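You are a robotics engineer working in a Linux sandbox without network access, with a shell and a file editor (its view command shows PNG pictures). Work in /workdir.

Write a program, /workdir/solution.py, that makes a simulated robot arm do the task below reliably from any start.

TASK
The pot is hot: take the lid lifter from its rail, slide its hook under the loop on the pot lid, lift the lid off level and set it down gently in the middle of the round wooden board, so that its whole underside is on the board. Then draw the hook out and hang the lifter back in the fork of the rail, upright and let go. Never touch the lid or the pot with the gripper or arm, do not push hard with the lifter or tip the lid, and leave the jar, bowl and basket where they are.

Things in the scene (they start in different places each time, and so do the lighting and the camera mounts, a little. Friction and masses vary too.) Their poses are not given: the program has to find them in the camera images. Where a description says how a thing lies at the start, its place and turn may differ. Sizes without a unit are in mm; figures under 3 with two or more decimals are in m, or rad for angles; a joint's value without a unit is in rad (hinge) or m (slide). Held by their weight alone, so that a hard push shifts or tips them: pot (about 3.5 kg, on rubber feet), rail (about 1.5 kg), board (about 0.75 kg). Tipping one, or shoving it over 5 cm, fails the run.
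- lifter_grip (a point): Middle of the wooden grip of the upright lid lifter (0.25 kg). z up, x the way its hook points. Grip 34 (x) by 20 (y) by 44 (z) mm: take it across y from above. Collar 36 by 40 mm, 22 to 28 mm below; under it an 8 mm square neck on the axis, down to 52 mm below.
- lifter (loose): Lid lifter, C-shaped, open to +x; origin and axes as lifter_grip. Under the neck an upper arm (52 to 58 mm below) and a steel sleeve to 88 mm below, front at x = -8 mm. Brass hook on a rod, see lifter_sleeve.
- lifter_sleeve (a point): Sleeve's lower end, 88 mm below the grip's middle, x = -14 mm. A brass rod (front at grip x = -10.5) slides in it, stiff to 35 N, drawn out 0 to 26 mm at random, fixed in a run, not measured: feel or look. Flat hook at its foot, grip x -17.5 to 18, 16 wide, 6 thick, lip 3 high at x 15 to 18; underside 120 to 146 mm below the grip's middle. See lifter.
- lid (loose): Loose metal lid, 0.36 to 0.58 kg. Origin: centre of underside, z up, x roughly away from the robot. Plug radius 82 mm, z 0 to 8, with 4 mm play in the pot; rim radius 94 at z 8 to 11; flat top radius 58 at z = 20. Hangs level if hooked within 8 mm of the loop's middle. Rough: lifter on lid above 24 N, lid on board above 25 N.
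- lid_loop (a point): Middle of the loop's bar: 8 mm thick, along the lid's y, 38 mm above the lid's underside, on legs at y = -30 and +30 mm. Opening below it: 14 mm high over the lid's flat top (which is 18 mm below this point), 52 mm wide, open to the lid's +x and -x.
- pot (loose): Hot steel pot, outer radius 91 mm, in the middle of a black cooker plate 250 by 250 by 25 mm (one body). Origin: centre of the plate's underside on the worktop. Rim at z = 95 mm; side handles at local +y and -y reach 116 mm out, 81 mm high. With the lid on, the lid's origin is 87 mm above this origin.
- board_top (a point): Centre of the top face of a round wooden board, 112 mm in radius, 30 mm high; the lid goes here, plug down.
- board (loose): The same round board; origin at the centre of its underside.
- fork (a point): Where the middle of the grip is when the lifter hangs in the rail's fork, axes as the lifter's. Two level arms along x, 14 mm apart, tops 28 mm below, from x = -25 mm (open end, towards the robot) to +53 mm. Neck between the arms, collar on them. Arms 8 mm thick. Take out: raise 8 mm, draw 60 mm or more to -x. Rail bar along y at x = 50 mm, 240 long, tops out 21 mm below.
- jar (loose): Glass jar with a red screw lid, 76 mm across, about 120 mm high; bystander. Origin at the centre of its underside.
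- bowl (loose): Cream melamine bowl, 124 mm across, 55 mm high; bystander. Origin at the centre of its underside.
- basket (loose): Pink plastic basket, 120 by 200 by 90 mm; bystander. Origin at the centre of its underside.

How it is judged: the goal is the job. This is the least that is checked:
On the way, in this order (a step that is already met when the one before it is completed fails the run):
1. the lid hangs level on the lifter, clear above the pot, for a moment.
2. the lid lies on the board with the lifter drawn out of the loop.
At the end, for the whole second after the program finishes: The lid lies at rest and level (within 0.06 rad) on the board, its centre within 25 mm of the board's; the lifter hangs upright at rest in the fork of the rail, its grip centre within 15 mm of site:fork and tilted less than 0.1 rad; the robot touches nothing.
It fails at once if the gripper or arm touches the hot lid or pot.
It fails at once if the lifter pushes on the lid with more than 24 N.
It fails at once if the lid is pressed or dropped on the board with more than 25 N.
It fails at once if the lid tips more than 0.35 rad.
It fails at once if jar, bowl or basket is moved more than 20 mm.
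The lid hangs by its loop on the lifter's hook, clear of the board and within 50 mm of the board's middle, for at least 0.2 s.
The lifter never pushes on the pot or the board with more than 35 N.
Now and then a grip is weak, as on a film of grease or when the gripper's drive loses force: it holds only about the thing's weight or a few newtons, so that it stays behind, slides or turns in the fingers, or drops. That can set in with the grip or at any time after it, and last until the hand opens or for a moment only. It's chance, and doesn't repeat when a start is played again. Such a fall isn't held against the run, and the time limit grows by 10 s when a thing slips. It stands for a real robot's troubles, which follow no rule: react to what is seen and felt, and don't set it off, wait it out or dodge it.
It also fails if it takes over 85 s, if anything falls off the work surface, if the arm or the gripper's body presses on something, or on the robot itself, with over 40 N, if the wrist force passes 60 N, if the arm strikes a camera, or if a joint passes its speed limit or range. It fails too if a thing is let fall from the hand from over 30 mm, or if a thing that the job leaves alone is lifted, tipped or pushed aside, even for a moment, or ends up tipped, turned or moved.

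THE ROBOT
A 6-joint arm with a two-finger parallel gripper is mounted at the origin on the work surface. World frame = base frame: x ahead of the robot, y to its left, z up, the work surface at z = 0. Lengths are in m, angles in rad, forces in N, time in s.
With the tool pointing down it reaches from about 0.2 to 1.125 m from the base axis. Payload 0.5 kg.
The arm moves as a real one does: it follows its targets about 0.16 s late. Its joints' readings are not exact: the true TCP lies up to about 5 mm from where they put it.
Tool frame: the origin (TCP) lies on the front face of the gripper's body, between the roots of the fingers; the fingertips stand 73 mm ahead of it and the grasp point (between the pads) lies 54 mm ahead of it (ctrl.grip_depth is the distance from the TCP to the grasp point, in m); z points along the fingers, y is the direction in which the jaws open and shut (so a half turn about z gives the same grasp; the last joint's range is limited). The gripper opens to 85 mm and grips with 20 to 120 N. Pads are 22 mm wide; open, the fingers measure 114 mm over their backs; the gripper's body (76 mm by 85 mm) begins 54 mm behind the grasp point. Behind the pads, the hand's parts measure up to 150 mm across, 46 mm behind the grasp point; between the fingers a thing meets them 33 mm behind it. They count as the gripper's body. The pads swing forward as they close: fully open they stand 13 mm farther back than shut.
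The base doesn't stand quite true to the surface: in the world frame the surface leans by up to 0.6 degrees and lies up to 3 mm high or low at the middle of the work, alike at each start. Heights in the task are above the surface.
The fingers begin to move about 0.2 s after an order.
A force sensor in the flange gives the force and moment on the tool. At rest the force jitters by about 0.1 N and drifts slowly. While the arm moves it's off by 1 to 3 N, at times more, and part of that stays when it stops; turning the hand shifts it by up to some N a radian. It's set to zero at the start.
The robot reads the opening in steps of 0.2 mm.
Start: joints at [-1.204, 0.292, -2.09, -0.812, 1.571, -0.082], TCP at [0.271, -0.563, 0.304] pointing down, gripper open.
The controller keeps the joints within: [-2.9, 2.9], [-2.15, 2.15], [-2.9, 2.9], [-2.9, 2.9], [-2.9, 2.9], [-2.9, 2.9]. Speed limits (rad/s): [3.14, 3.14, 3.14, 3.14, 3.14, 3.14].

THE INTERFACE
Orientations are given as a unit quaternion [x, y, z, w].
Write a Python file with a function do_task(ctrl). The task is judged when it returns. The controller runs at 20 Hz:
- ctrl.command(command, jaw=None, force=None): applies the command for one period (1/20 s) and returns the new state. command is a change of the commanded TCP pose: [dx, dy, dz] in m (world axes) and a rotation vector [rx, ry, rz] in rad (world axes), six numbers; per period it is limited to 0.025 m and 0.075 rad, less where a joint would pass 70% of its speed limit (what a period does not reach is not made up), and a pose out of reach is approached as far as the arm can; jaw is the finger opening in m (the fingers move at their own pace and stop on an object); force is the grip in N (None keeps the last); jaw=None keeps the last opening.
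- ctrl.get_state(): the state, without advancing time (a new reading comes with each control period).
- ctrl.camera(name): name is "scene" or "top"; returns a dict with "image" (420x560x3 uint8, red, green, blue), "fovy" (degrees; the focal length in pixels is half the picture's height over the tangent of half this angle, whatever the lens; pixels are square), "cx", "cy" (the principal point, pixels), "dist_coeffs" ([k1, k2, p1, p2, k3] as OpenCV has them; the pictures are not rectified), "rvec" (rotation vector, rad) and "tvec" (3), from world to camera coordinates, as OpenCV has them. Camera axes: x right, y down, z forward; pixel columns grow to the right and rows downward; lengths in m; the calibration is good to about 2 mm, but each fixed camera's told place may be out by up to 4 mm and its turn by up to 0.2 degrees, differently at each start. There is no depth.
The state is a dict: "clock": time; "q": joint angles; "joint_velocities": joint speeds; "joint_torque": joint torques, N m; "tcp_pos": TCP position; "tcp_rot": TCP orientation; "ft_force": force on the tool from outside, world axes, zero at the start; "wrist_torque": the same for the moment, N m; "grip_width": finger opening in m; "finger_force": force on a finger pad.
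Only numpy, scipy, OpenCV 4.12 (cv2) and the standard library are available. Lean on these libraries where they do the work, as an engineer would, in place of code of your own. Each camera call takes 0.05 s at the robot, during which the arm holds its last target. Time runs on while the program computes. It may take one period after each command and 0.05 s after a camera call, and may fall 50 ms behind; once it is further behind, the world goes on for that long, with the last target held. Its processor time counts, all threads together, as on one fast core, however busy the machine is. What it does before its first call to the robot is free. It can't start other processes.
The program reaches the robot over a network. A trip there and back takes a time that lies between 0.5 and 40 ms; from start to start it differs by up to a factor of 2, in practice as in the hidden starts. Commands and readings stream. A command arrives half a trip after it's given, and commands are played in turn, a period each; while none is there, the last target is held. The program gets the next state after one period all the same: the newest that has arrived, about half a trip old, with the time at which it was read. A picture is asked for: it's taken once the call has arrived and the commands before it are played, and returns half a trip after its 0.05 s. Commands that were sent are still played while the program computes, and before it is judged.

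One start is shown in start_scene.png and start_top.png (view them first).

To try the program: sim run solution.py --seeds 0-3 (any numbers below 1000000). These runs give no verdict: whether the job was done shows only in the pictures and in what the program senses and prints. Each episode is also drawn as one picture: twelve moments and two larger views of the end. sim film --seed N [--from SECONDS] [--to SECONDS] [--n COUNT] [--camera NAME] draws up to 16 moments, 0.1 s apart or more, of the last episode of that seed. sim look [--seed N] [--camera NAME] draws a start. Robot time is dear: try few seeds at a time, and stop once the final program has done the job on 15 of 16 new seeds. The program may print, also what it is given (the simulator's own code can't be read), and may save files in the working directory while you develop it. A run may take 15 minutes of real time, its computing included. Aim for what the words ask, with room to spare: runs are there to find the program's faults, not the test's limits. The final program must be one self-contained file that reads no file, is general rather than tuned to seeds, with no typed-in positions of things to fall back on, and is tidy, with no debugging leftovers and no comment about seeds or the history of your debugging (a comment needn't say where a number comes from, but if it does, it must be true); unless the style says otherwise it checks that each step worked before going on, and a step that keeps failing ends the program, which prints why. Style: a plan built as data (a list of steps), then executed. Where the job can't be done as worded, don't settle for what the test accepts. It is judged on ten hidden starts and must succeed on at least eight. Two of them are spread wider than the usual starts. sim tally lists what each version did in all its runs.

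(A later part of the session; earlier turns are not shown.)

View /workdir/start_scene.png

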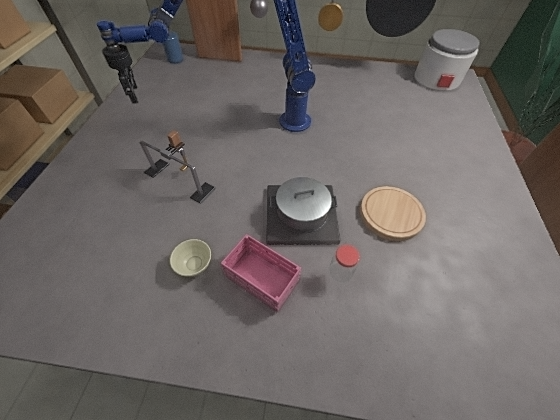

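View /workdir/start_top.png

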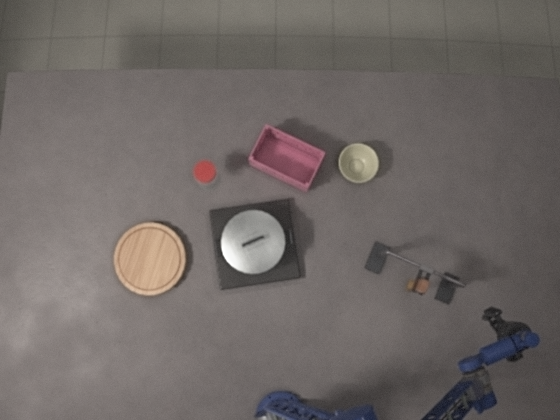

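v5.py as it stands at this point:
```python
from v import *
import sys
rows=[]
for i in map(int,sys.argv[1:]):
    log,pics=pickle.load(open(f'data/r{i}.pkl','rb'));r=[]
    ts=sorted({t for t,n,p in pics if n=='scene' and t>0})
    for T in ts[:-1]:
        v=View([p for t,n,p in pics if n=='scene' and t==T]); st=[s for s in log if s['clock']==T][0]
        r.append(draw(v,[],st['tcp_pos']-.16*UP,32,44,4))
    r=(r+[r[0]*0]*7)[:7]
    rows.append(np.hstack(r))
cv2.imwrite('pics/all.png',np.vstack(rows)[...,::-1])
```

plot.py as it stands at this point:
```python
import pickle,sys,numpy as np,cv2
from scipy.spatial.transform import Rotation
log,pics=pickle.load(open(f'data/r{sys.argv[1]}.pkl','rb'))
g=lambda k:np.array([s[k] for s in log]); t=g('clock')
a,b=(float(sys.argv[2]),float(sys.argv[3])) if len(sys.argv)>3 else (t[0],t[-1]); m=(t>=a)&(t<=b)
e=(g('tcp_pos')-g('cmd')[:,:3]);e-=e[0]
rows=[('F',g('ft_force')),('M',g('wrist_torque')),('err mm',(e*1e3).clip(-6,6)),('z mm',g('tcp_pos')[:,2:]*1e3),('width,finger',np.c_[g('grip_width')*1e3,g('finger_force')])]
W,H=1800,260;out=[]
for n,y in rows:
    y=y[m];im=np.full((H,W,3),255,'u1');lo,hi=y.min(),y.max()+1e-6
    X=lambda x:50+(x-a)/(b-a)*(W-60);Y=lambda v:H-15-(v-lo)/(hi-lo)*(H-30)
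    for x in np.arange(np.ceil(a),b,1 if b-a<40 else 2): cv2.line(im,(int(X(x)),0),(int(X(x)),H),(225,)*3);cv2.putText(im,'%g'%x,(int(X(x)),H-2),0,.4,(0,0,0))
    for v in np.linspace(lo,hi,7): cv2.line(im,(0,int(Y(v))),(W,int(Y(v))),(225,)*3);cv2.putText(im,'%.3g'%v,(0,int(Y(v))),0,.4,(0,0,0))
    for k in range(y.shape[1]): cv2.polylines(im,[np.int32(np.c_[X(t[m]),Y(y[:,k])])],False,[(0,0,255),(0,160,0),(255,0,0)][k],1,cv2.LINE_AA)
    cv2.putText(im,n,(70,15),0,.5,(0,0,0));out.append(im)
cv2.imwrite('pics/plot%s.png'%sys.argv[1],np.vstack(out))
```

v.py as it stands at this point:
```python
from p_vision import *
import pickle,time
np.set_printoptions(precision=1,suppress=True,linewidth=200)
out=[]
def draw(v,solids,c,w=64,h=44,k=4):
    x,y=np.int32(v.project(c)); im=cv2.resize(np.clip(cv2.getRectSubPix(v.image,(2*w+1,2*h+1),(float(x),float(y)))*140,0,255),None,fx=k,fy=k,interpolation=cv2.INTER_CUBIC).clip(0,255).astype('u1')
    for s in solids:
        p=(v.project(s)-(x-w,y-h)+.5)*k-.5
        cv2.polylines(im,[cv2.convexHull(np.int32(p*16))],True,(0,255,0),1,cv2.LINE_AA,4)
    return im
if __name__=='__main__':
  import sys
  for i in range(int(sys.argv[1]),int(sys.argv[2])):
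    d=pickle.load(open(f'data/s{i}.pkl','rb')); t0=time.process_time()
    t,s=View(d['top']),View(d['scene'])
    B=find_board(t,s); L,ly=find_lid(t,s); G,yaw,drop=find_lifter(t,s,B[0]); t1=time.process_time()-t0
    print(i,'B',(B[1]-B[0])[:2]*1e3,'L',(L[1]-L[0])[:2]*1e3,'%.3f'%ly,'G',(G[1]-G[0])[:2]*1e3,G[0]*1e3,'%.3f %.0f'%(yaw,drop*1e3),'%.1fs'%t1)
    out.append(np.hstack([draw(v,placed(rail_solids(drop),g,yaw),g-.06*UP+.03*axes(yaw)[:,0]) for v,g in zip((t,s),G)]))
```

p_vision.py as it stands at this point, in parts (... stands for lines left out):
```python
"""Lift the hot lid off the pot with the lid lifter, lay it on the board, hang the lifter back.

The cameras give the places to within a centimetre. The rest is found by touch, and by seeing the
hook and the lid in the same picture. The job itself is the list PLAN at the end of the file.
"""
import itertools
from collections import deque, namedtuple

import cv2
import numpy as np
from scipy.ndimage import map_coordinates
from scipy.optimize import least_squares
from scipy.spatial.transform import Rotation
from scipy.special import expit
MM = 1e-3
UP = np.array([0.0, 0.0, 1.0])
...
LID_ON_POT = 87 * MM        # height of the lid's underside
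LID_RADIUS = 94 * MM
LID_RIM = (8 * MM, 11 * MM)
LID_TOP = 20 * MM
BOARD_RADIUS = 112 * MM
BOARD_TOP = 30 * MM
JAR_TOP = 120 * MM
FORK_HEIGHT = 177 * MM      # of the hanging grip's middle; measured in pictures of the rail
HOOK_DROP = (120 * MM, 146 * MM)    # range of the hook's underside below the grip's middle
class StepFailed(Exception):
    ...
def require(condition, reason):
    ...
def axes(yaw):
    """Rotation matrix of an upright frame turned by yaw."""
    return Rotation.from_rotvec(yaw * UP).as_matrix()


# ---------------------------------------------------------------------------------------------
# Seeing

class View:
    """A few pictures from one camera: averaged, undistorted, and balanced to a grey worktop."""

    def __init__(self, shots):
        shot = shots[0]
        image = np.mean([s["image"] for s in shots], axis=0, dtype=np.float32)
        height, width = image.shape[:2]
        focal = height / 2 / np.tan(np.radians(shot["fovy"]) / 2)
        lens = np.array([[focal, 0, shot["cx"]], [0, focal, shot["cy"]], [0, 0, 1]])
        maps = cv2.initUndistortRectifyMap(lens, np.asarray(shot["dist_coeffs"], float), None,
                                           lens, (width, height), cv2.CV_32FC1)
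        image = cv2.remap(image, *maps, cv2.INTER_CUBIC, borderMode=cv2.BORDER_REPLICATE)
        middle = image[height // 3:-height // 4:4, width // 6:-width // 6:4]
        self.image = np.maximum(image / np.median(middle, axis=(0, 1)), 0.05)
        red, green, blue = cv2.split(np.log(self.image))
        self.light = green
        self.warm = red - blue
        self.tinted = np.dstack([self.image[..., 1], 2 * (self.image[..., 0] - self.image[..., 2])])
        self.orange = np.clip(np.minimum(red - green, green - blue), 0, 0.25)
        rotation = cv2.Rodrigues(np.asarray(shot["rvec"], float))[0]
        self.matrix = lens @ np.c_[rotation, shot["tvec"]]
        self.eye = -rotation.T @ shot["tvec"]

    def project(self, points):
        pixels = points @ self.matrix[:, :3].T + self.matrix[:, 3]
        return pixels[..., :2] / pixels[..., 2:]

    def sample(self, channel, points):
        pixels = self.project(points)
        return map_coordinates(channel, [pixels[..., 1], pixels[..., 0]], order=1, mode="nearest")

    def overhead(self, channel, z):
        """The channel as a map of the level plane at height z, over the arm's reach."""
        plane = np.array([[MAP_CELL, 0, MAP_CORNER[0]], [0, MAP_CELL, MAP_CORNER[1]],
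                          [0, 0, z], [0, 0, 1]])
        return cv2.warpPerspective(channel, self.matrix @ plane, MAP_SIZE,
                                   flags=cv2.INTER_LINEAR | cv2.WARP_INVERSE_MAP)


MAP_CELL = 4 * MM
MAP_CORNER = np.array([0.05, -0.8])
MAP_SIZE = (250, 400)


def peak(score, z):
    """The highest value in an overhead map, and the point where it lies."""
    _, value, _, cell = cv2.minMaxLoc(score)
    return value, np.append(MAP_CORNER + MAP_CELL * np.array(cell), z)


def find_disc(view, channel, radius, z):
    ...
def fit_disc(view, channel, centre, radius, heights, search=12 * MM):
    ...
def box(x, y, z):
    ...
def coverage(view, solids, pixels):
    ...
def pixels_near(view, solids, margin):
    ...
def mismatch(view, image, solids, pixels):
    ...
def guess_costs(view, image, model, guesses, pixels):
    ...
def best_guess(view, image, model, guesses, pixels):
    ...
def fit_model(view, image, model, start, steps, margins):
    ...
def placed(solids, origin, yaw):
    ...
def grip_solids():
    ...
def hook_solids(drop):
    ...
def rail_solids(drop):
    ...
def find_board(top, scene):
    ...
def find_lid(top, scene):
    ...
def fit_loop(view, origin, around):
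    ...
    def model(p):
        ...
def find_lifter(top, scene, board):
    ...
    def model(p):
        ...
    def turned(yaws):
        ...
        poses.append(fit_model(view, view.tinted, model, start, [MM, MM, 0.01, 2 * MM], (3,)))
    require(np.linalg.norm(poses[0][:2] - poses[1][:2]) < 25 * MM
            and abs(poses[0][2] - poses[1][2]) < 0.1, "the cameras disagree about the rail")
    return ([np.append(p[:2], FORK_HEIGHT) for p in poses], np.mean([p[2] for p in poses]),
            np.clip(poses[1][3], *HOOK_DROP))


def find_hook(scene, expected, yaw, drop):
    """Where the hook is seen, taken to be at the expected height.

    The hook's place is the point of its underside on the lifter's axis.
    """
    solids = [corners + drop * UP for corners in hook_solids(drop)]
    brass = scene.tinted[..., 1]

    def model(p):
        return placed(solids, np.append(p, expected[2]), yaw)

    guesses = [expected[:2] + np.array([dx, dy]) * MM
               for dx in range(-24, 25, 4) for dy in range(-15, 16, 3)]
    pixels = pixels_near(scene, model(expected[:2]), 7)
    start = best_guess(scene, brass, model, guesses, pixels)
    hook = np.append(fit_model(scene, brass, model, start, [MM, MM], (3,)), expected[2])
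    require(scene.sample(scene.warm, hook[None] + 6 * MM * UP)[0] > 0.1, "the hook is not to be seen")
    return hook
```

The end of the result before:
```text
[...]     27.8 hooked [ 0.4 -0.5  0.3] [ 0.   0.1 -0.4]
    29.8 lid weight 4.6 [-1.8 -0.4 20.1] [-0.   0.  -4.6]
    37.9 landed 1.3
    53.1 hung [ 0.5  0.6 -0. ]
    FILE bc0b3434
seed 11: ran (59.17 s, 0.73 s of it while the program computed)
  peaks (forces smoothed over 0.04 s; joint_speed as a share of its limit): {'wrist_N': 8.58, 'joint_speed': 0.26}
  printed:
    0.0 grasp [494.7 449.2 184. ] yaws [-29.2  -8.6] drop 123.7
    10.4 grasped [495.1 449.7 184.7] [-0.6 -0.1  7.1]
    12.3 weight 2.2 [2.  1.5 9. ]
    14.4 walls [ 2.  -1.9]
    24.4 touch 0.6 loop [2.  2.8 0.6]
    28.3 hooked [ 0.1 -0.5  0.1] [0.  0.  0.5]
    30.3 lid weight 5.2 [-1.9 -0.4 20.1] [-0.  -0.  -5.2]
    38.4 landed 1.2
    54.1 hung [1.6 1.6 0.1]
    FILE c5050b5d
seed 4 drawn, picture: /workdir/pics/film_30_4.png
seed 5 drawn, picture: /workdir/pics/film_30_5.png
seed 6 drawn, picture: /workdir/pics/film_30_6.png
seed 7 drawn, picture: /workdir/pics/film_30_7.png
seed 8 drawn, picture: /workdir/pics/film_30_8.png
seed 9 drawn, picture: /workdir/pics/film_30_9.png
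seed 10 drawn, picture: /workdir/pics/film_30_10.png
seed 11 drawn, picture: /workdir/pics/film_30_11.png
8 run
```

```bash
cd /workdir; python3 v5.py 4 6 9 11; python3 plot.py 4 6 29
```

View /workdir/pics/all.png

View /workdir/pics/plot4.png

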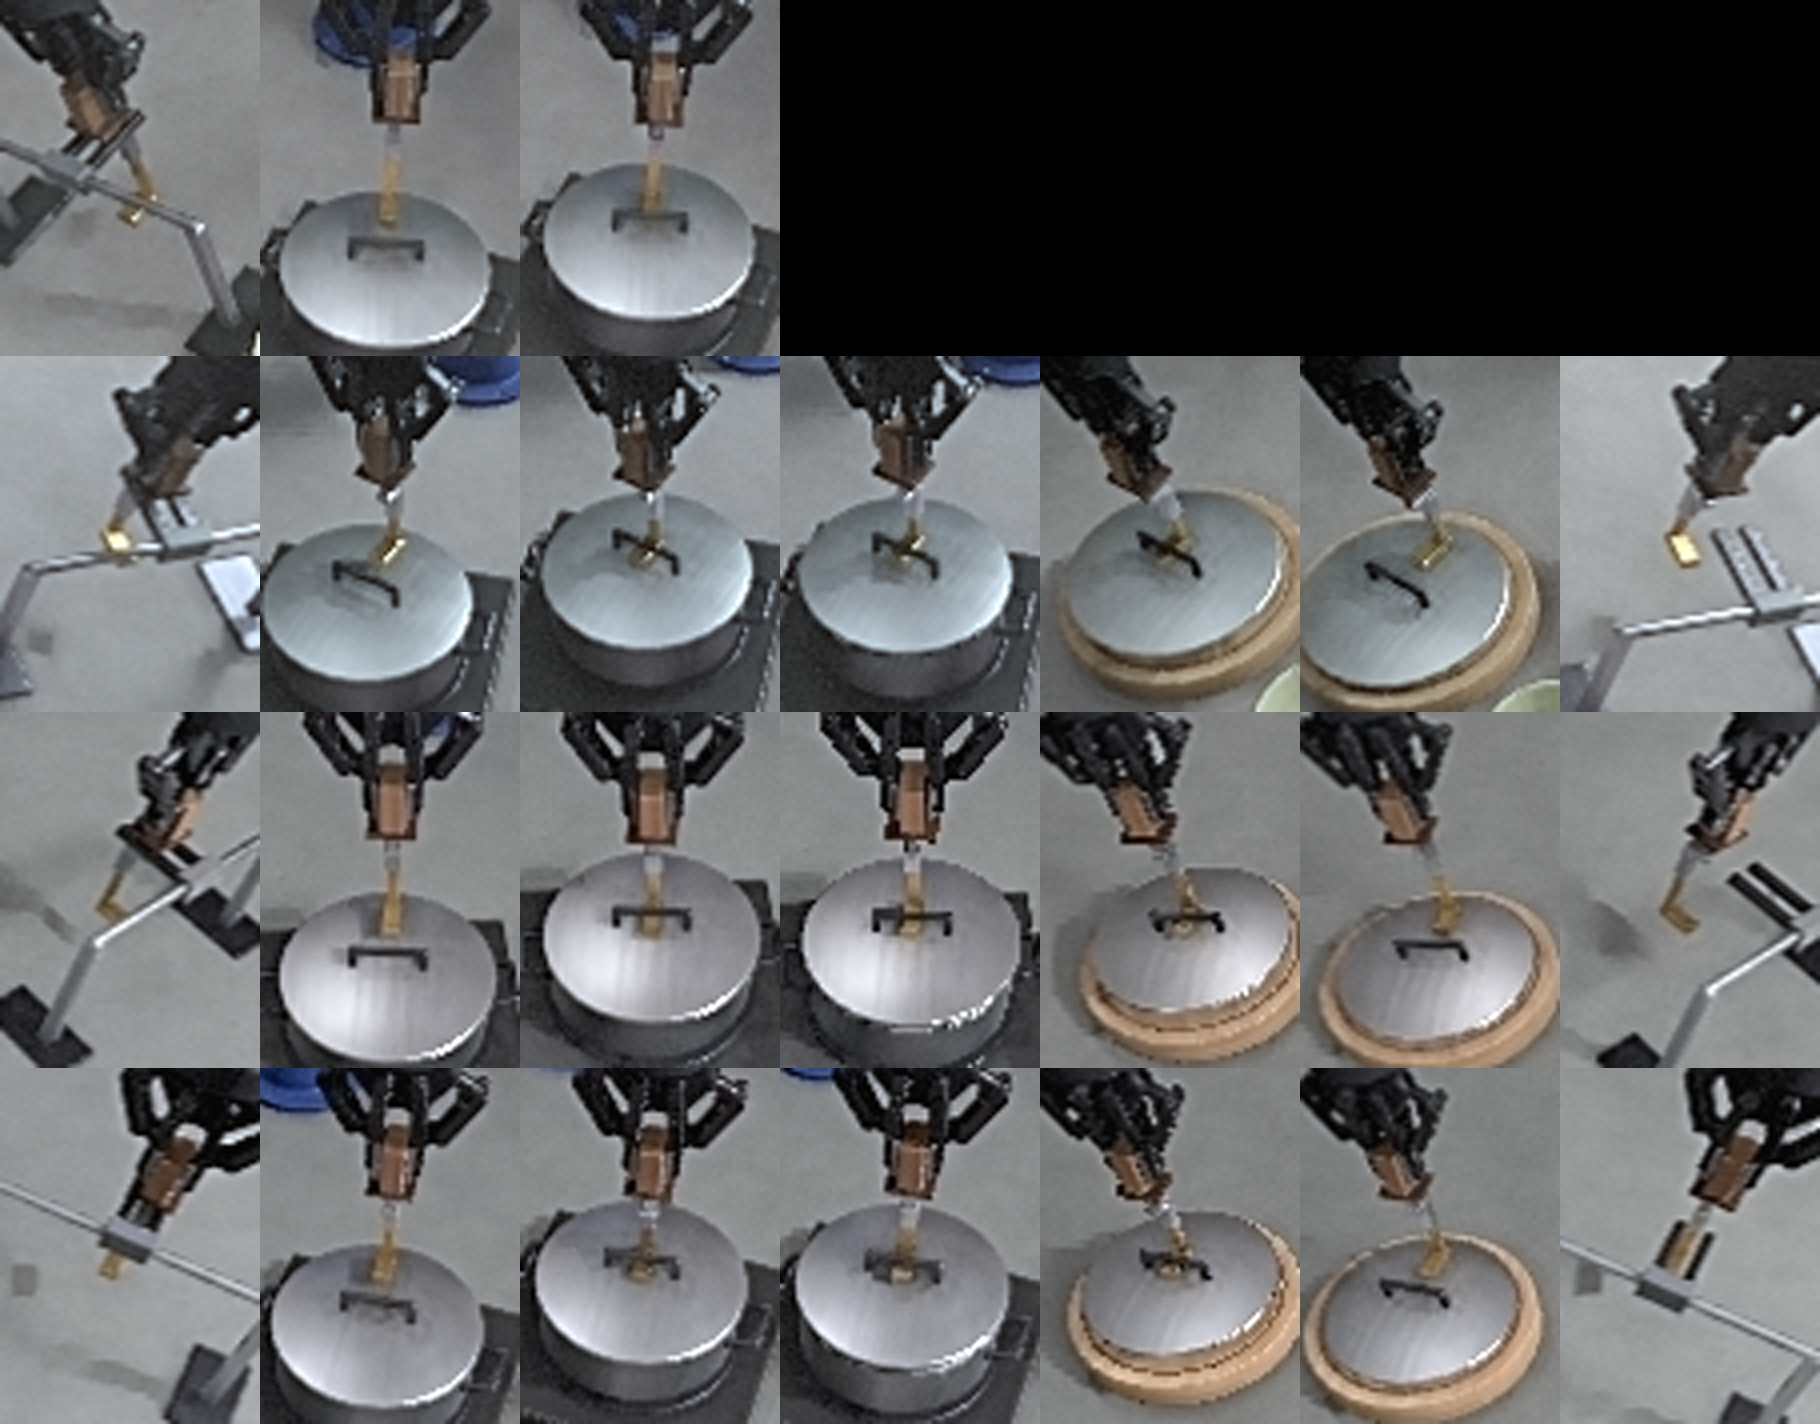

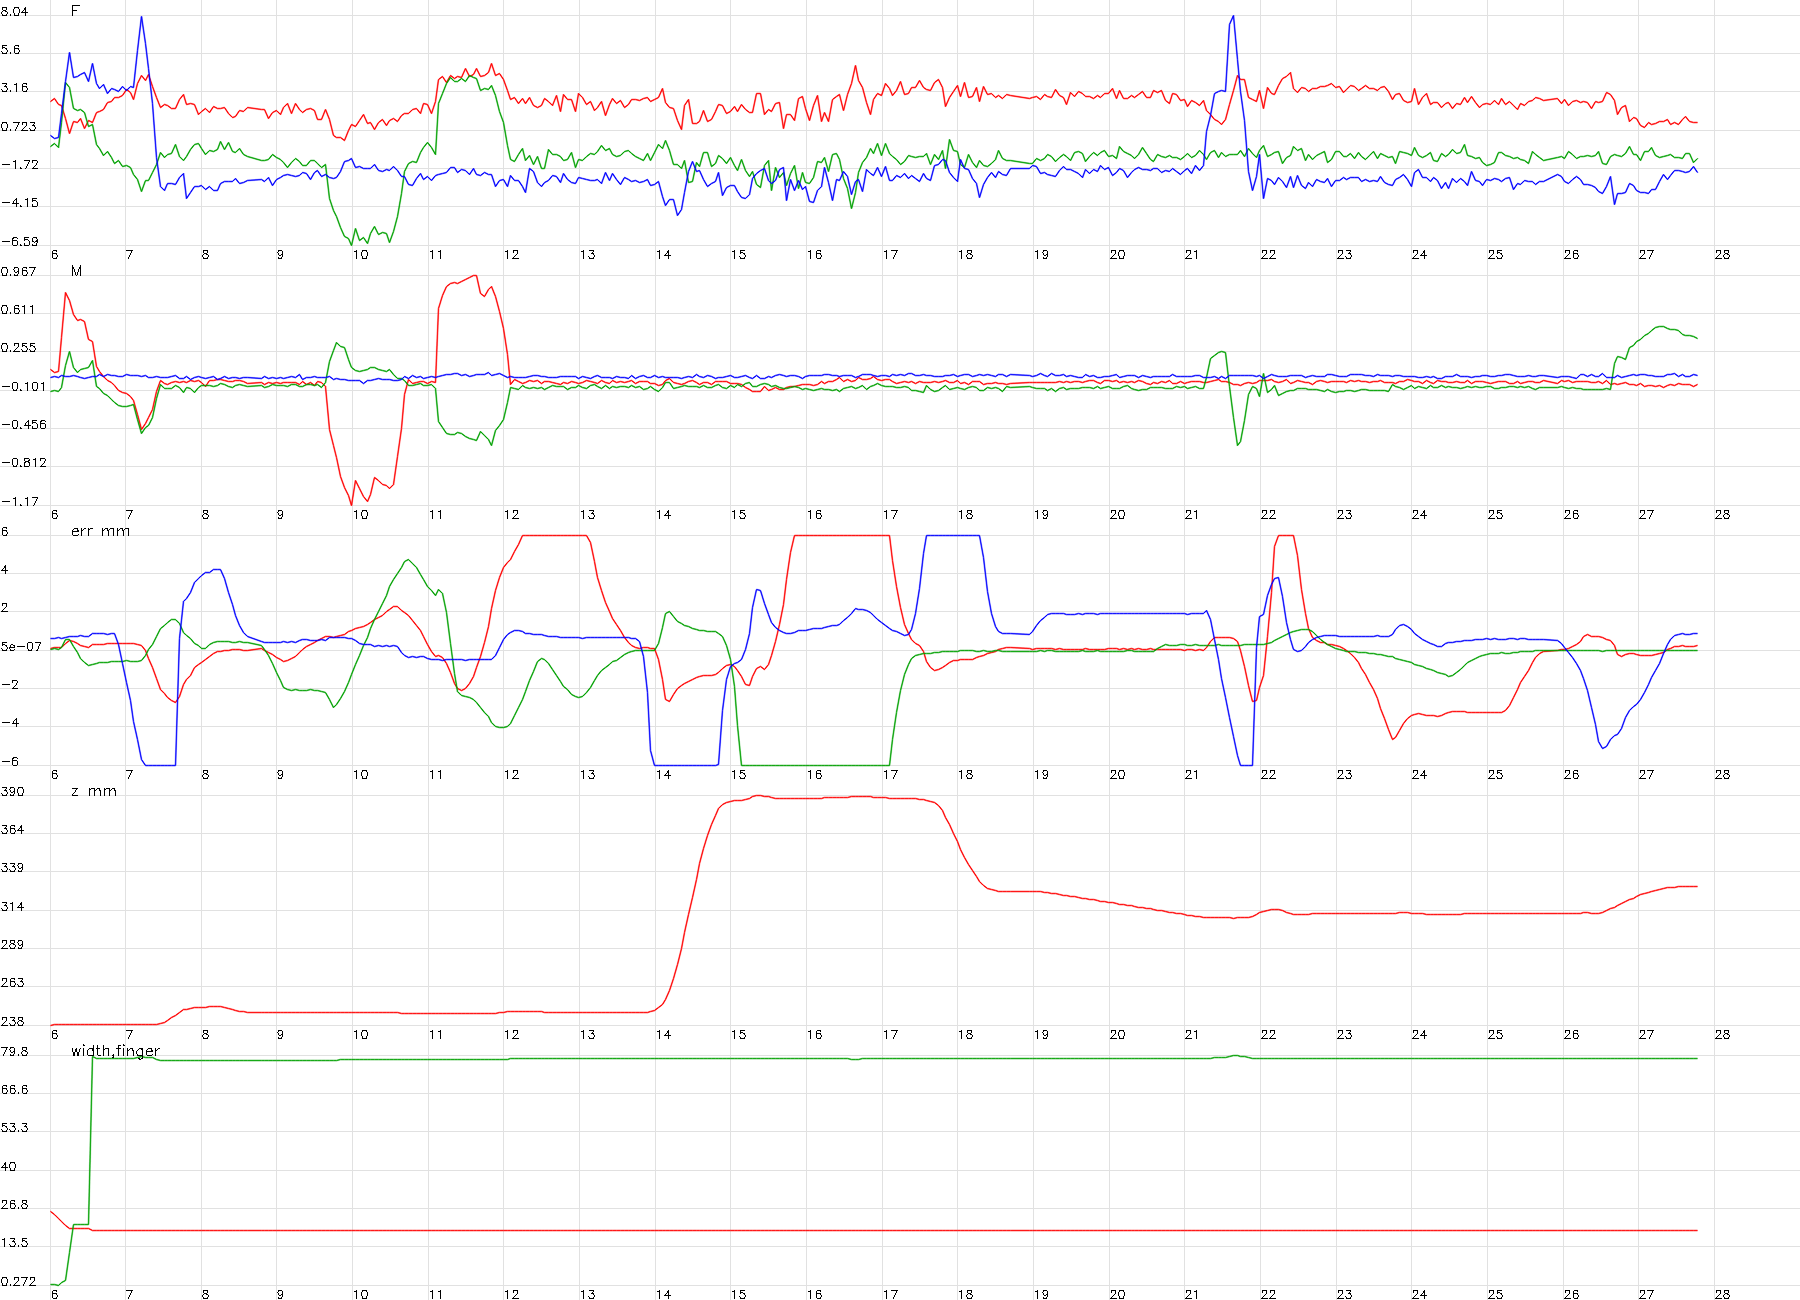

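```bash
cd /workdir; cat > v6.py <<'E'
from v import *
import sys
rows=[]
TZ={0:-.9,1:-.4,2:-2,3:-3.8,4:-5,5:3.7,6:1,7:-4.4,8:2.6,9:.6,10:2.3,11:.6}
for i in range(12):
    log,pics=pickle.load(open(f'data/r{i}.pkl','rb'))
    V=lambda c,T:View([p for t,n,p in pics if n==c and t==T])
    t,s=V('top',0),V('scene',0)
    B=find_board(t,s); L,ly=find_lid(t,s); G,yaw,drop=find_lifter(t,s,B[0])
    T=sorted({t for t,n,p in pics if n=='scene' and t>0})[1]; v=V('scene',T)
    e=L[1]-.042*axes(ly)[:,0]+(LID_TOP+.012-TZ[i]*MM)*UP
    h=find_hook(v,e,ly,drop); print(i,(h-e)*1e3)
    sol=placed(hook_solids(drop)+grip_solids(),h+drop*UP,ly)
    a=draw(v,[],e+.05*UP,16,34,7); v.image=np.dstack([v.tinted[...,1]+.3]*3)
    rows.append(np.hstack([a,draw(v,sol,e+.05*UP,16,34,7)]))
cv2.imwrite('pics/all.png',np.vstack([np.hstack(rows[i:i+4]) for i in(0,4,8)])[...,::-1])
E
export OMP_NUM_THREADS=1 OPENBLAS_NUM_THREADS=1;python3 v6.py
```

View /workdir/pics/all.png

```text
0 [ 7.9 -3.4  0. ]
1 [3.  0.2 0. ]
2 [ 4.  -0.7  0. ]
3 [ 0.6 -4.   0. ]
4 [19.8  0.3  0. ]
5 [-0. -3.  0.]
6 [ 4.8 -3.9  0. ]
7 [ 4.2 -0.7  0. ]
8 [ 4.4 -3.4  0. ]
9 [ 0.5 -0.6  0. ]
10 [2.4 1.4 0. ]
11 [-2.7 -3.3  0. ]
```

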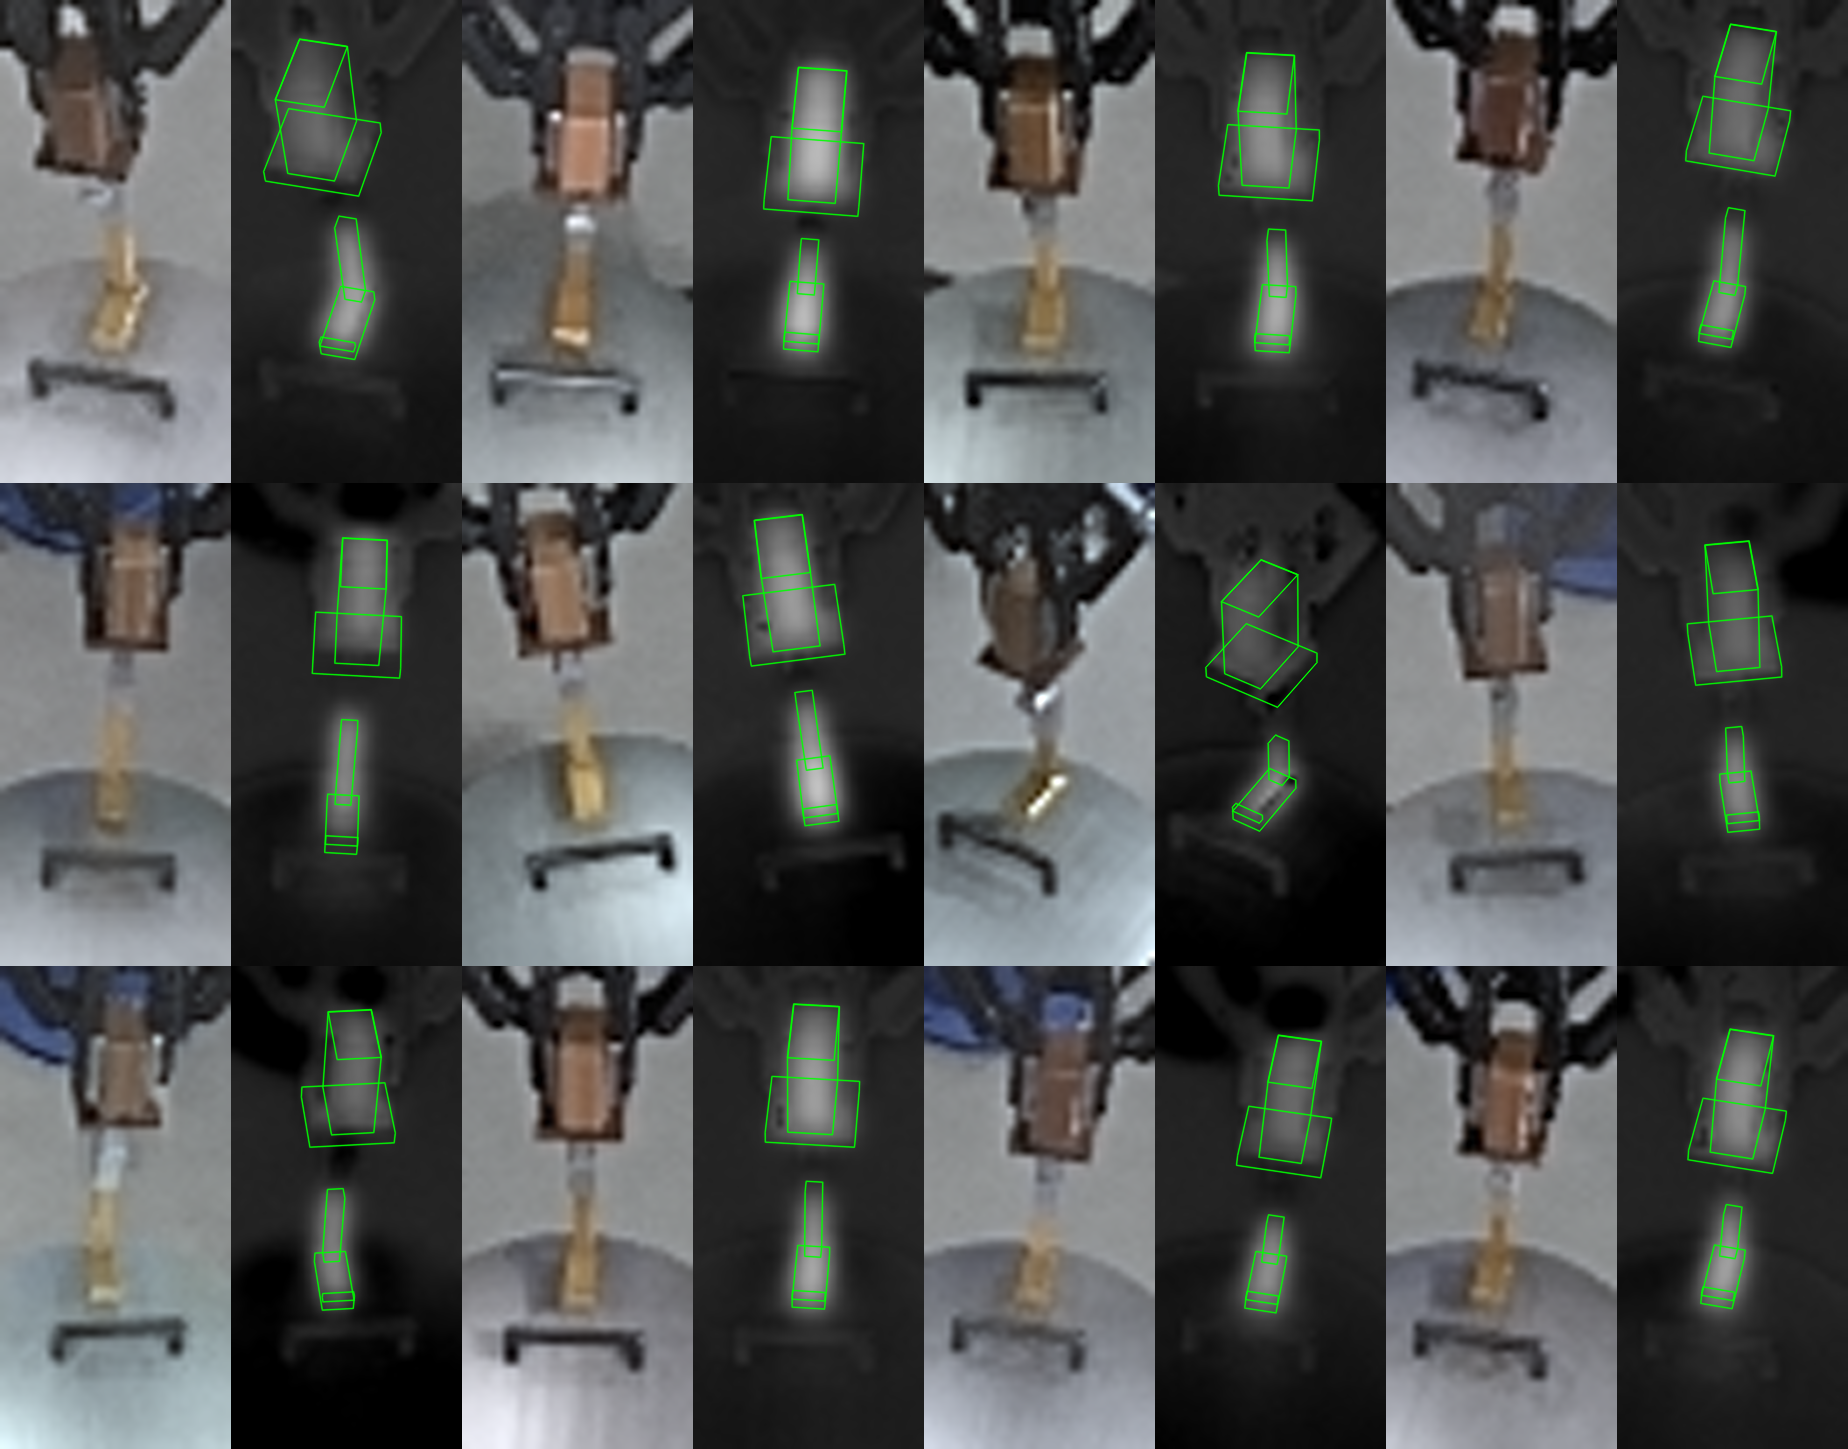

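```bash
cd /workdir; cat > v7.py <<'E'
from v import *
import sys,p_vision as P
TZ={0:-.9,1:-.4,2:-2,3:-3.8,4:-5,5:3.7,6:1,7:-4.4,8:2.6,9:.6,10:2.3,11:.6}
def place(st):
    R=Rotation.from_quat(st['tcp_rot']).as_matrix();return st['tcp_pos']+.0539*R[:,2],np.arctan2(R[1,0],R[0,0])
def silhouette(view,groups,roi,sigma):
    x0,y0,w,h=roi;k=4;out=[]
    for g in groups:
        m=np.zeros((h*k,w*k),np.uint8)
        for c in g:
            p=(view.project(c)-(x0,y0)+.5)*k-.5
            cv2.fillConvexPoly(m,cv2.convexHull(np.int32(p*16)),255,cv2.LINE_AA,4)
        out.append(cv2.GaussianBlur(cv2.resize(m.astype('f4')/255,(w,h),interpolation=cv2.INTER_AREA),(0,0),sigma))
    return out
def seek(view,solids,guess,yaw,ch,sigma=1.0):
    # template match
    sol=placed(solids,guess,yaw);px=view.project(np.vstack(sol));lo=np.int32(px.min(0))-3;hi=np.int32(px.max(0))+5
    t=silhouette(view,[sol],(*lo,*(hi-lo)),sigma)[0];S=7
    im=ch[lo[1]-S:hi[1]+S,lo[0]-S:hi[0]+S]
    sc=cv2.matchTemplate(np.ascontiguousarray(im),t,cv2.TM_CCOEFF_NORMED)
    sc=cv2.resize(sc,None,fx=15,fy=15,interpolation=cv2.INTER_LANCZOS4)
    _,v,_,l=cv2.minMaxLoc(sc);sh=(np.array(l)+.5)/15-.5-S
    d=np.linalg.solve(view.matrix[:,:3],[*(view.project(guess)+sh),1]);p=view.eye+d*(guess[2]-view.eye[2])/d[2]
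    return (p-guess)[:2]*1e3,v
for i in range(12):
    log,pics=pickle.load(open(f'data/r{i}.pkl','rb'))
    V=lambda c,T:View([p for t,n,p in pics if n==c and t==T])
    t,s=V('top',0),V('scene',0)
    B=find_board(t,s); L,ly=find_lid(t,s); G,yaw,drop=find_lifter(t,s,B[0])
    k=[j for j,st in enumerate(log) if st['finger_force']>60][0]+2; off=G[1]-place(log[k])[0]
    o=f'{i:2d}'
    Ts=sorted({t for t,n,p in pics if n=='scene' and t>0})
    for T in [Ts[j] for j in (0,1,5,6) if j<len(Ts)-1]:
        v=V('scene',T);h,y=place([st for st in log if st['clock']==T][0]);g=h+off
        a,sa=seek(v,hook_solids(drop),g,y,v.tinted[...,1]); b,sb=seek(v,[box((-17,17),(-10,10),(-22,22)),box((10,18),(-20,20),(-28,-22))],g,y,v.warm)
        o+=' | h %5.1f %5.1f %.2f g %5.1f %5.1f %.2f'%(*a,sa,*b,sb)
    print(o)
E
export OMP_NUM_THREADS=1 OPENBLAS_NUM_THREADS=1;python3 v7.py
```

```text
 0 | h   3.7  -1.2 0.88 g   6.2  -2.3 0.76 | h   3.9  -2.4 0.93 g  -0.7  -6.3 0.81 | h  -0.3  -0.4 0.89 g  -4.0   0.7 0.78 | h   2.1  -1.5 0.95 g   2.3  -3.6 0.76
 1 | h   3.2   3.0 0.88 g   2.4  -4.4 0.76 | h   3.5  -0.3 0.95 g  -5.0  -0.2 0.87 | h   3.5  -1.8 0.93 g  -1.6   4.5 0.82 | h   0.3   2.4 0.95 g   0.7  -3.8 0.80
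 2 | h   2.9  -1.6 0.93 g   5.2  -3.5 0.74 | h   3.6  -0.4 0.95 g  -1.8  -3.3 0.85 | h   3.4  -0.6 0.88 g   0.2   2.4 0.82 | h   2.1  -1.2 0.94 g   1.5  -3.9 0.76
 3 | h   2.5  -2.1 0.89 g   6.7  -4.1 0.61 | h  -1.4  -2.8 0.94 g  -2.5  -3.5 0.79 | h   0.7  -2.7 0.83 g   0.2   0.4 0.81 | h   0.9  -1.9 0.94 g   1.8  -4.1 0.64
 4 | h   1.1  -1.7 0.91 g   6.4  -1.4 0.76 | h  -2.4   2.6 0.92 g  -2.7  -0.0 0.64
 5 | h   5.1   1.5 0.83 g   1.6  -4.4 0.74 | h   0.8  -1.6 0.94 g  -4.6  -4.7 0.75 | h   3.9  -2.8 0.88 g  -1.4   3.1 0.74 | h  -7.3  -5.0 0.87 g  -2.4  -6.1 0.76
 6 | h  -0.3  -3.3 0.87 g  -5.6   3.8 0.58 | h   2.8  -3.3 0.92 g  -5.5  -7.5 0.70 | h   1.4  -1.5 0.83 g   1.6  -2.6 0.66 | h   1.7  -2.6 0.94 g  -3.7  -1.1 0.63
 7 | h   4.1  -1.4 0.91 g   4.0  -3.2 0.73 | h  -1.6  -1.2 0.96 g  -0.8  -2.2 0.78 | h   2.4  -1.1 0.86 g  -0.6   8.6 0.72 | h   0.1  -1.9 0.96 g   0.5  -6.4 0.77
 8 | h   2.5  -4.6 0.77 g   2.8  -4.2 0.65 | h  -2.8  -1.4 0.90 g  -5.0  -0.3 0.70 | h  -4.2   1.0 0.88 g  -7.7  -6.5 0.71 | h  -4.6  -3.7 0.87 g  -4.2   0.2 0.73
 9 | h  -1.1  -1.6 0.80 g  18.7  -5.6 0.56 | h   1.8  -0.0 0.95 g  -1.7  -1.0 0.81 | h   1.7   3.7 0.88 g   1.4  -0.5 0.77 | h   2.3  -0.1 0.94 g  13.1  -2.9 0.54
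10 | h   5.9  -0.7 0.86 g  -1.7   4.1 0.81 | h   3.1   1.6 0.95 g  -2.9   3.0 0.72 | h  -1.5   6.4 0.89 g  -3.9   0.9 0.78 | h  -0.0   0.2 0.96 g  -4.9   3.9 0.80
11 | h   6.7  -8.6 0.76 g  -3.3  -3.7 0.85 | h  -4.0  -1.2 0.96 g  -9.6  -1.1 0.75 | h  -2.9   1.6 0.90 g  -3.9  -3.8 0.75 | h -10.4   1.2 0.92 g  -5.7  -2.9 0.82
```

```bash
cd /workdir; python3 - <<'E'
s=open('p_vision.py').read()
s=s[:s.index('def find_hook')]
s=s.replace('from collections import deque, namedtuple','from collections import Counter, deque, namedtuple')
s=s.replace('''        self.tinted = np.dstack([self.image[..., 1], 2 * (self.image[..., 0] - self.image[..., 2])])
''','''        self.tint = 2 * (self.image[..., 0] - self.image[..., 2])
        self.tinted = np.dstack([self.image[..., 1], self.tint])
''')
s=s.replace('''    def sample(self''','''    def rates(self, point, *directions):
        """Pixels per metre that the point moves along each direction, as columns."""
        return (self.project(point + MM * np.array(directions)) - self.project(point)).T / MM

    def sample(self''')
mp='''MAP_CELL = 4 * MM
MAP_CORNER = np.array([0.05, -0.8])
MAP_SIZE = (250, 400)


'''
s=s.replace(mp,'').replace('class View:',"# Grid of the overhead maps.\n"+mp+'class View:')
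s+='''def refind_lid(scene, expected):
    """Origin of the lid, taken to be at the expected height. In blue it outshines pot and wood."""
    origin, share = fit_disc(scene, scene.image[..., 2], expected, LID_RADIUS, LID_RIM, 25 * MM)
    require(share > 0.25, "the lid is not where it should be")
    return origin


def window(view, solids):
    """Rows and columns of the picture around the solids."""
    pixels = view.project(np.vstack(solids))
    (left, top), (right, bottom) = np.int32(pixels.min(axis=0)) - 3, np.int32(pixels.max(axis=0)) + 5
    return slice(top, bottom), slice(left, right)


def match(view, template, area, reach):
    """Pixel shift from `area` at which a wood or brass template fits best, and how well."""
    rows, columns = area
    seen = view.tint[max(rows.start - reach, 0):rows.stop + reach,
                     max(columns.start - reach, 0):columns.stop + reach]
    require(seen.shape == tuple(n + 2 * reach for n in template.shape),
            "the lifter is at the edge of the picture")
    score = cv2.matchTemplate(seen, np.float32(template), cv2.TM_CCOEFF_NORMED)
    fine = cv2.resize(score, None, fx=15, fy=15, interpolation=cv2.INTER_LANCZOS4)
    _, best, _, where = cv2.minMaxLoc(fine)
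    return (np.array(where) + 0.5) / 15 - 0.5 - reach, best


def shift_between(before, after, solids, reach=8):
    """Pixel shift from one view to the next of the wood or brass that stood at the solids."""
    area = window(before, solids)
    shift, score = match(after, before.tint[area], area, reach)
    require(score > 0.5, "the lifter is not to be seen")
    return shift


def find_hook(scene, expected, yaw, drop):
    """The middle of the hook's underside, taken to be at the expected height."""
    solids = placed(hook_solids(drop), expected + drop * UP, yaw)
    area = window(scene, solids)
    rows, columns = np.mgrid[area]
    _, free = coverage(scene, solids, np.float32(np.c_[columns.ravel(), rows.ravel()]))
    shift, score = match(scene, cv2.GaussianBlur(1 - free.reshape(rows.shape), (0, 0), 0.8), area, 9)
    require(score > 0.55, "the hook is not to be seen")
    return expected + np.append(np.linalg.solve(scene.rates(expected, (1, 0, 0), (0, 1, 0)), shift), 0)
'''
open('p_vision.py','w').write(s)
E
cat > v8.py <<'E'
from v import *
import p_vision as P
def place(st):
    R=Rotation.from_quat(st['tcp_rot']).as_matrix();return st['tcp_pos']+.0539*R[:,2],np.arctan2(R[1,0],R[0,0])
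m0=P.match;SC=[]
def m(*a):
    r=m0(*a);SC.append(r[1]);return r
P.match=m
for i in range(12):
    if i==4: continue
    log,pics=pickle.load(open(f'data/r{i}.pkl','rb'))
    V=lambda c,T:View([p for t,n,p in pics if n==c and t==T])
    t,s=V('top',0),V('scene',0)
    B=find_board(t,s); L,ly=find_lid(t,s); G,yaw,drop=find_lifter(t,s,B[0])
    k=[j for j,st in enumerate(log) if st['finger_force']>60][0]+2; off=G[1]-place(log[k])[0]
    Ts=sorted({t for t,n,p in pics if n=='scene' and t>0}); o=f'{i:2d} hook'
    for j in (1,2,3,4,5):
        v=V('scene',Ts[j]);h,y=place([st for st in log if st['clock']==Ts[j]][0]);e=h+off-drop*UP
        o+=' %5.1f %4.1f %.2f|'%(*(find_hook(v,e,y,drop)-e)[:2]*1e3,SC[-1])
    o+=' lid'
    for j,e in ((2,L[1]),(3,L[1]+.012*UP),(5,B[1]+.03*UP),(7,B[1]+.03*UP)):
        v=V('scene',Ts[j]);c,sh=fit_disc(v,v.image[...,2],e,LID_RADIUS,LID_RIM,.025)
        o+=' %5.1f %4.1f %.2f|'%(*(c-e)[:2]*1e3,sh)
    v=V('top',Ts[7]);e=B[0]+.03*UP;c,sh=fit_disc(v,v.image[...,2],e,LID_RADIUS,LID_RIM,.025);o+=' top %5.1f %4.1f %.2f|'%(*(c-e)[:2]*1e3,sh)
    print(o,shift_between(s,V('scene',Ts[7]),placed(grip_solids(),G[1],yaw)),'%.2f'%SC[-1])
E
export OMP_NUM_THREADS=1 OPENBLAS_NUM_THREADS=1;python3 v8.py
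```

```text
 0 hook   3.6 -2.9 0.93|   4.3 -2.8 0.88|   3.4 -2.9 0.90|   4.0 -1.4 0.88|  -1.5 -0.1 0.87| lid   0.2 -0.1 0.70|   0.2 -0.3 0.57|   2.9  0.2 0.53|   0.3  0.1 0.51| top   0.8  0.6 0.95| [-0.4  0.1] 1.00
 1 hook   2.8 -0.4 0.95|   4.1 -0.5 0.90|   2.7 -0.4 0.90|   4.5 -2.9 0.91|   3.4 -1.9 0.93| lid  -0.1 -0.0 0.63|   0.7 -0.3 0.61|  -2.2  3.3 0.46|  -1.8  3.4 0.45| top   3.6 -1.1 0.66| [0.1 0.3] 1.00
 2 hook   2.7 -0.7 0.95|   1.5 -0.9 0.90|   1.8 -0.8 0.89|   4.8 -1.2 0.89|   3.3 -0.8 0.88| lid  -0.1 -0.0 0.63|  -0.8 -0.2 0.56|   2.5  0.5 0.47|   2.2  0.6 0.49| top   1.8 -1.8 0.78| [-0.5  0.2] 1.00
 3 hook  -2.3 -3.2 0.93|   2.0 -3.5 0.92|   1.3 -3.2 0.92|   3.9 -3.9 0.92|   0.1 -3.0 0.83| lid  -0.1 -0.1 0.61|   0.0 -0.1 0.56|  -2.0  0.2 0.49|  -2.2  0.2 0.51| top   2.0 -2.0 0.88| [-0.6  0.1] 1.00
 5 hook   0.3 -2.2 0.93|   3.5 -1.5 0.92|   0.8 -2.2 0.92|   4.8 -3.3 0.93|   3.4 -3.3 0.87| lid  -0.3 -0.1 0.70|   1.1  0.2 0.55|  -1.5  0.8 0.43|  -2.4  1.1 0.42| top   2.6  0.4 0.63| [-0.5  0.1] 1.00
 6 hook   2.5 -3.5 0.91|   4.7 -3.6 0.88|   4.4 -3.8 0.88|   3.5 -1.2 0.90|   1.5 -1.8 0.83| lid  -0.1 -0.1 0.59|  -0.3 -0.8 0.54|  -1.2 -3.3 0.46|  -1.2 -3.1 0.42| top  -0.9  1.0 0.85| [-0.1  0.3] 0.99
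 7 hook  -2.6 -1.4 0.95|   0.7 -0.6 0.93|   3.6 -0.4 0.92|   5.7 -2.3 0.92|   2.2 -1.3 0.86| lid  -0.1  0.0 0.60|  -1.2 -0.5 0.53|   4.2 -2.7 0.52|   4.2 -2.8 0.53| top   0.6 -2.0 0.88| [-0.3  0.1] 1.00
 8 hook  -3.8 -1.9 0.89|  -1.1 -1.1 0.89|  -2.1 -1.0 0.90|  -4.9  0.3 0.89|  -4.7  1.2 0.87| lid  -0.2 -0.0 0.57|   0.4  0.1 0.55|  -5.8 -3.5 0.41|  -5.6 -3.5 0.43| top  -0.7  1.9 0.85| [-0.9  0.1] 0.99
 9 hook   0.9 -0.1 0.95|   3.5  0.1 0.92|   4.7  0.2 0.91|   4.7  4.3 0.90|   1.1  3.8 0.88| lid  -0.2 -0.0 0.61|   0.0 -0.2 0.53|  -3.8 -2.7 0.37|  -2.6 -2.7 0.38| top   0.6  4.4 0.96| [0.4 0.1] 1.00
10 hook   2.4  1.9 0.95|  -3.6  2.0 0.91|  -1.0  2.0 0.92|  -0.1  7.3 0.86|  -1.9  6.9 0.88| lid  -0.0  0.1 0.57|   0.7  0.0 0.56|  -3.6  2.2 0.45|  -3.4  2.4 0.44| top  -1.3  1.4 0.97| [0.3 0.3] 1.00
11 hook  -4.4 -1.3 0.96|   0.1 -1.4 0.92|  -3.6 -1.3 0.93|  -1.2  1.7 0.92|  -3.3  1.8 0.89| lid   0.1 -0.0 0.66|   1.1  0.3 0.48|  -6.7 -1.0 0.46|  -6.4 -1.0 0.47| top   2.7  5.7 0.99| [-1.1 -0.3] 1.00
```

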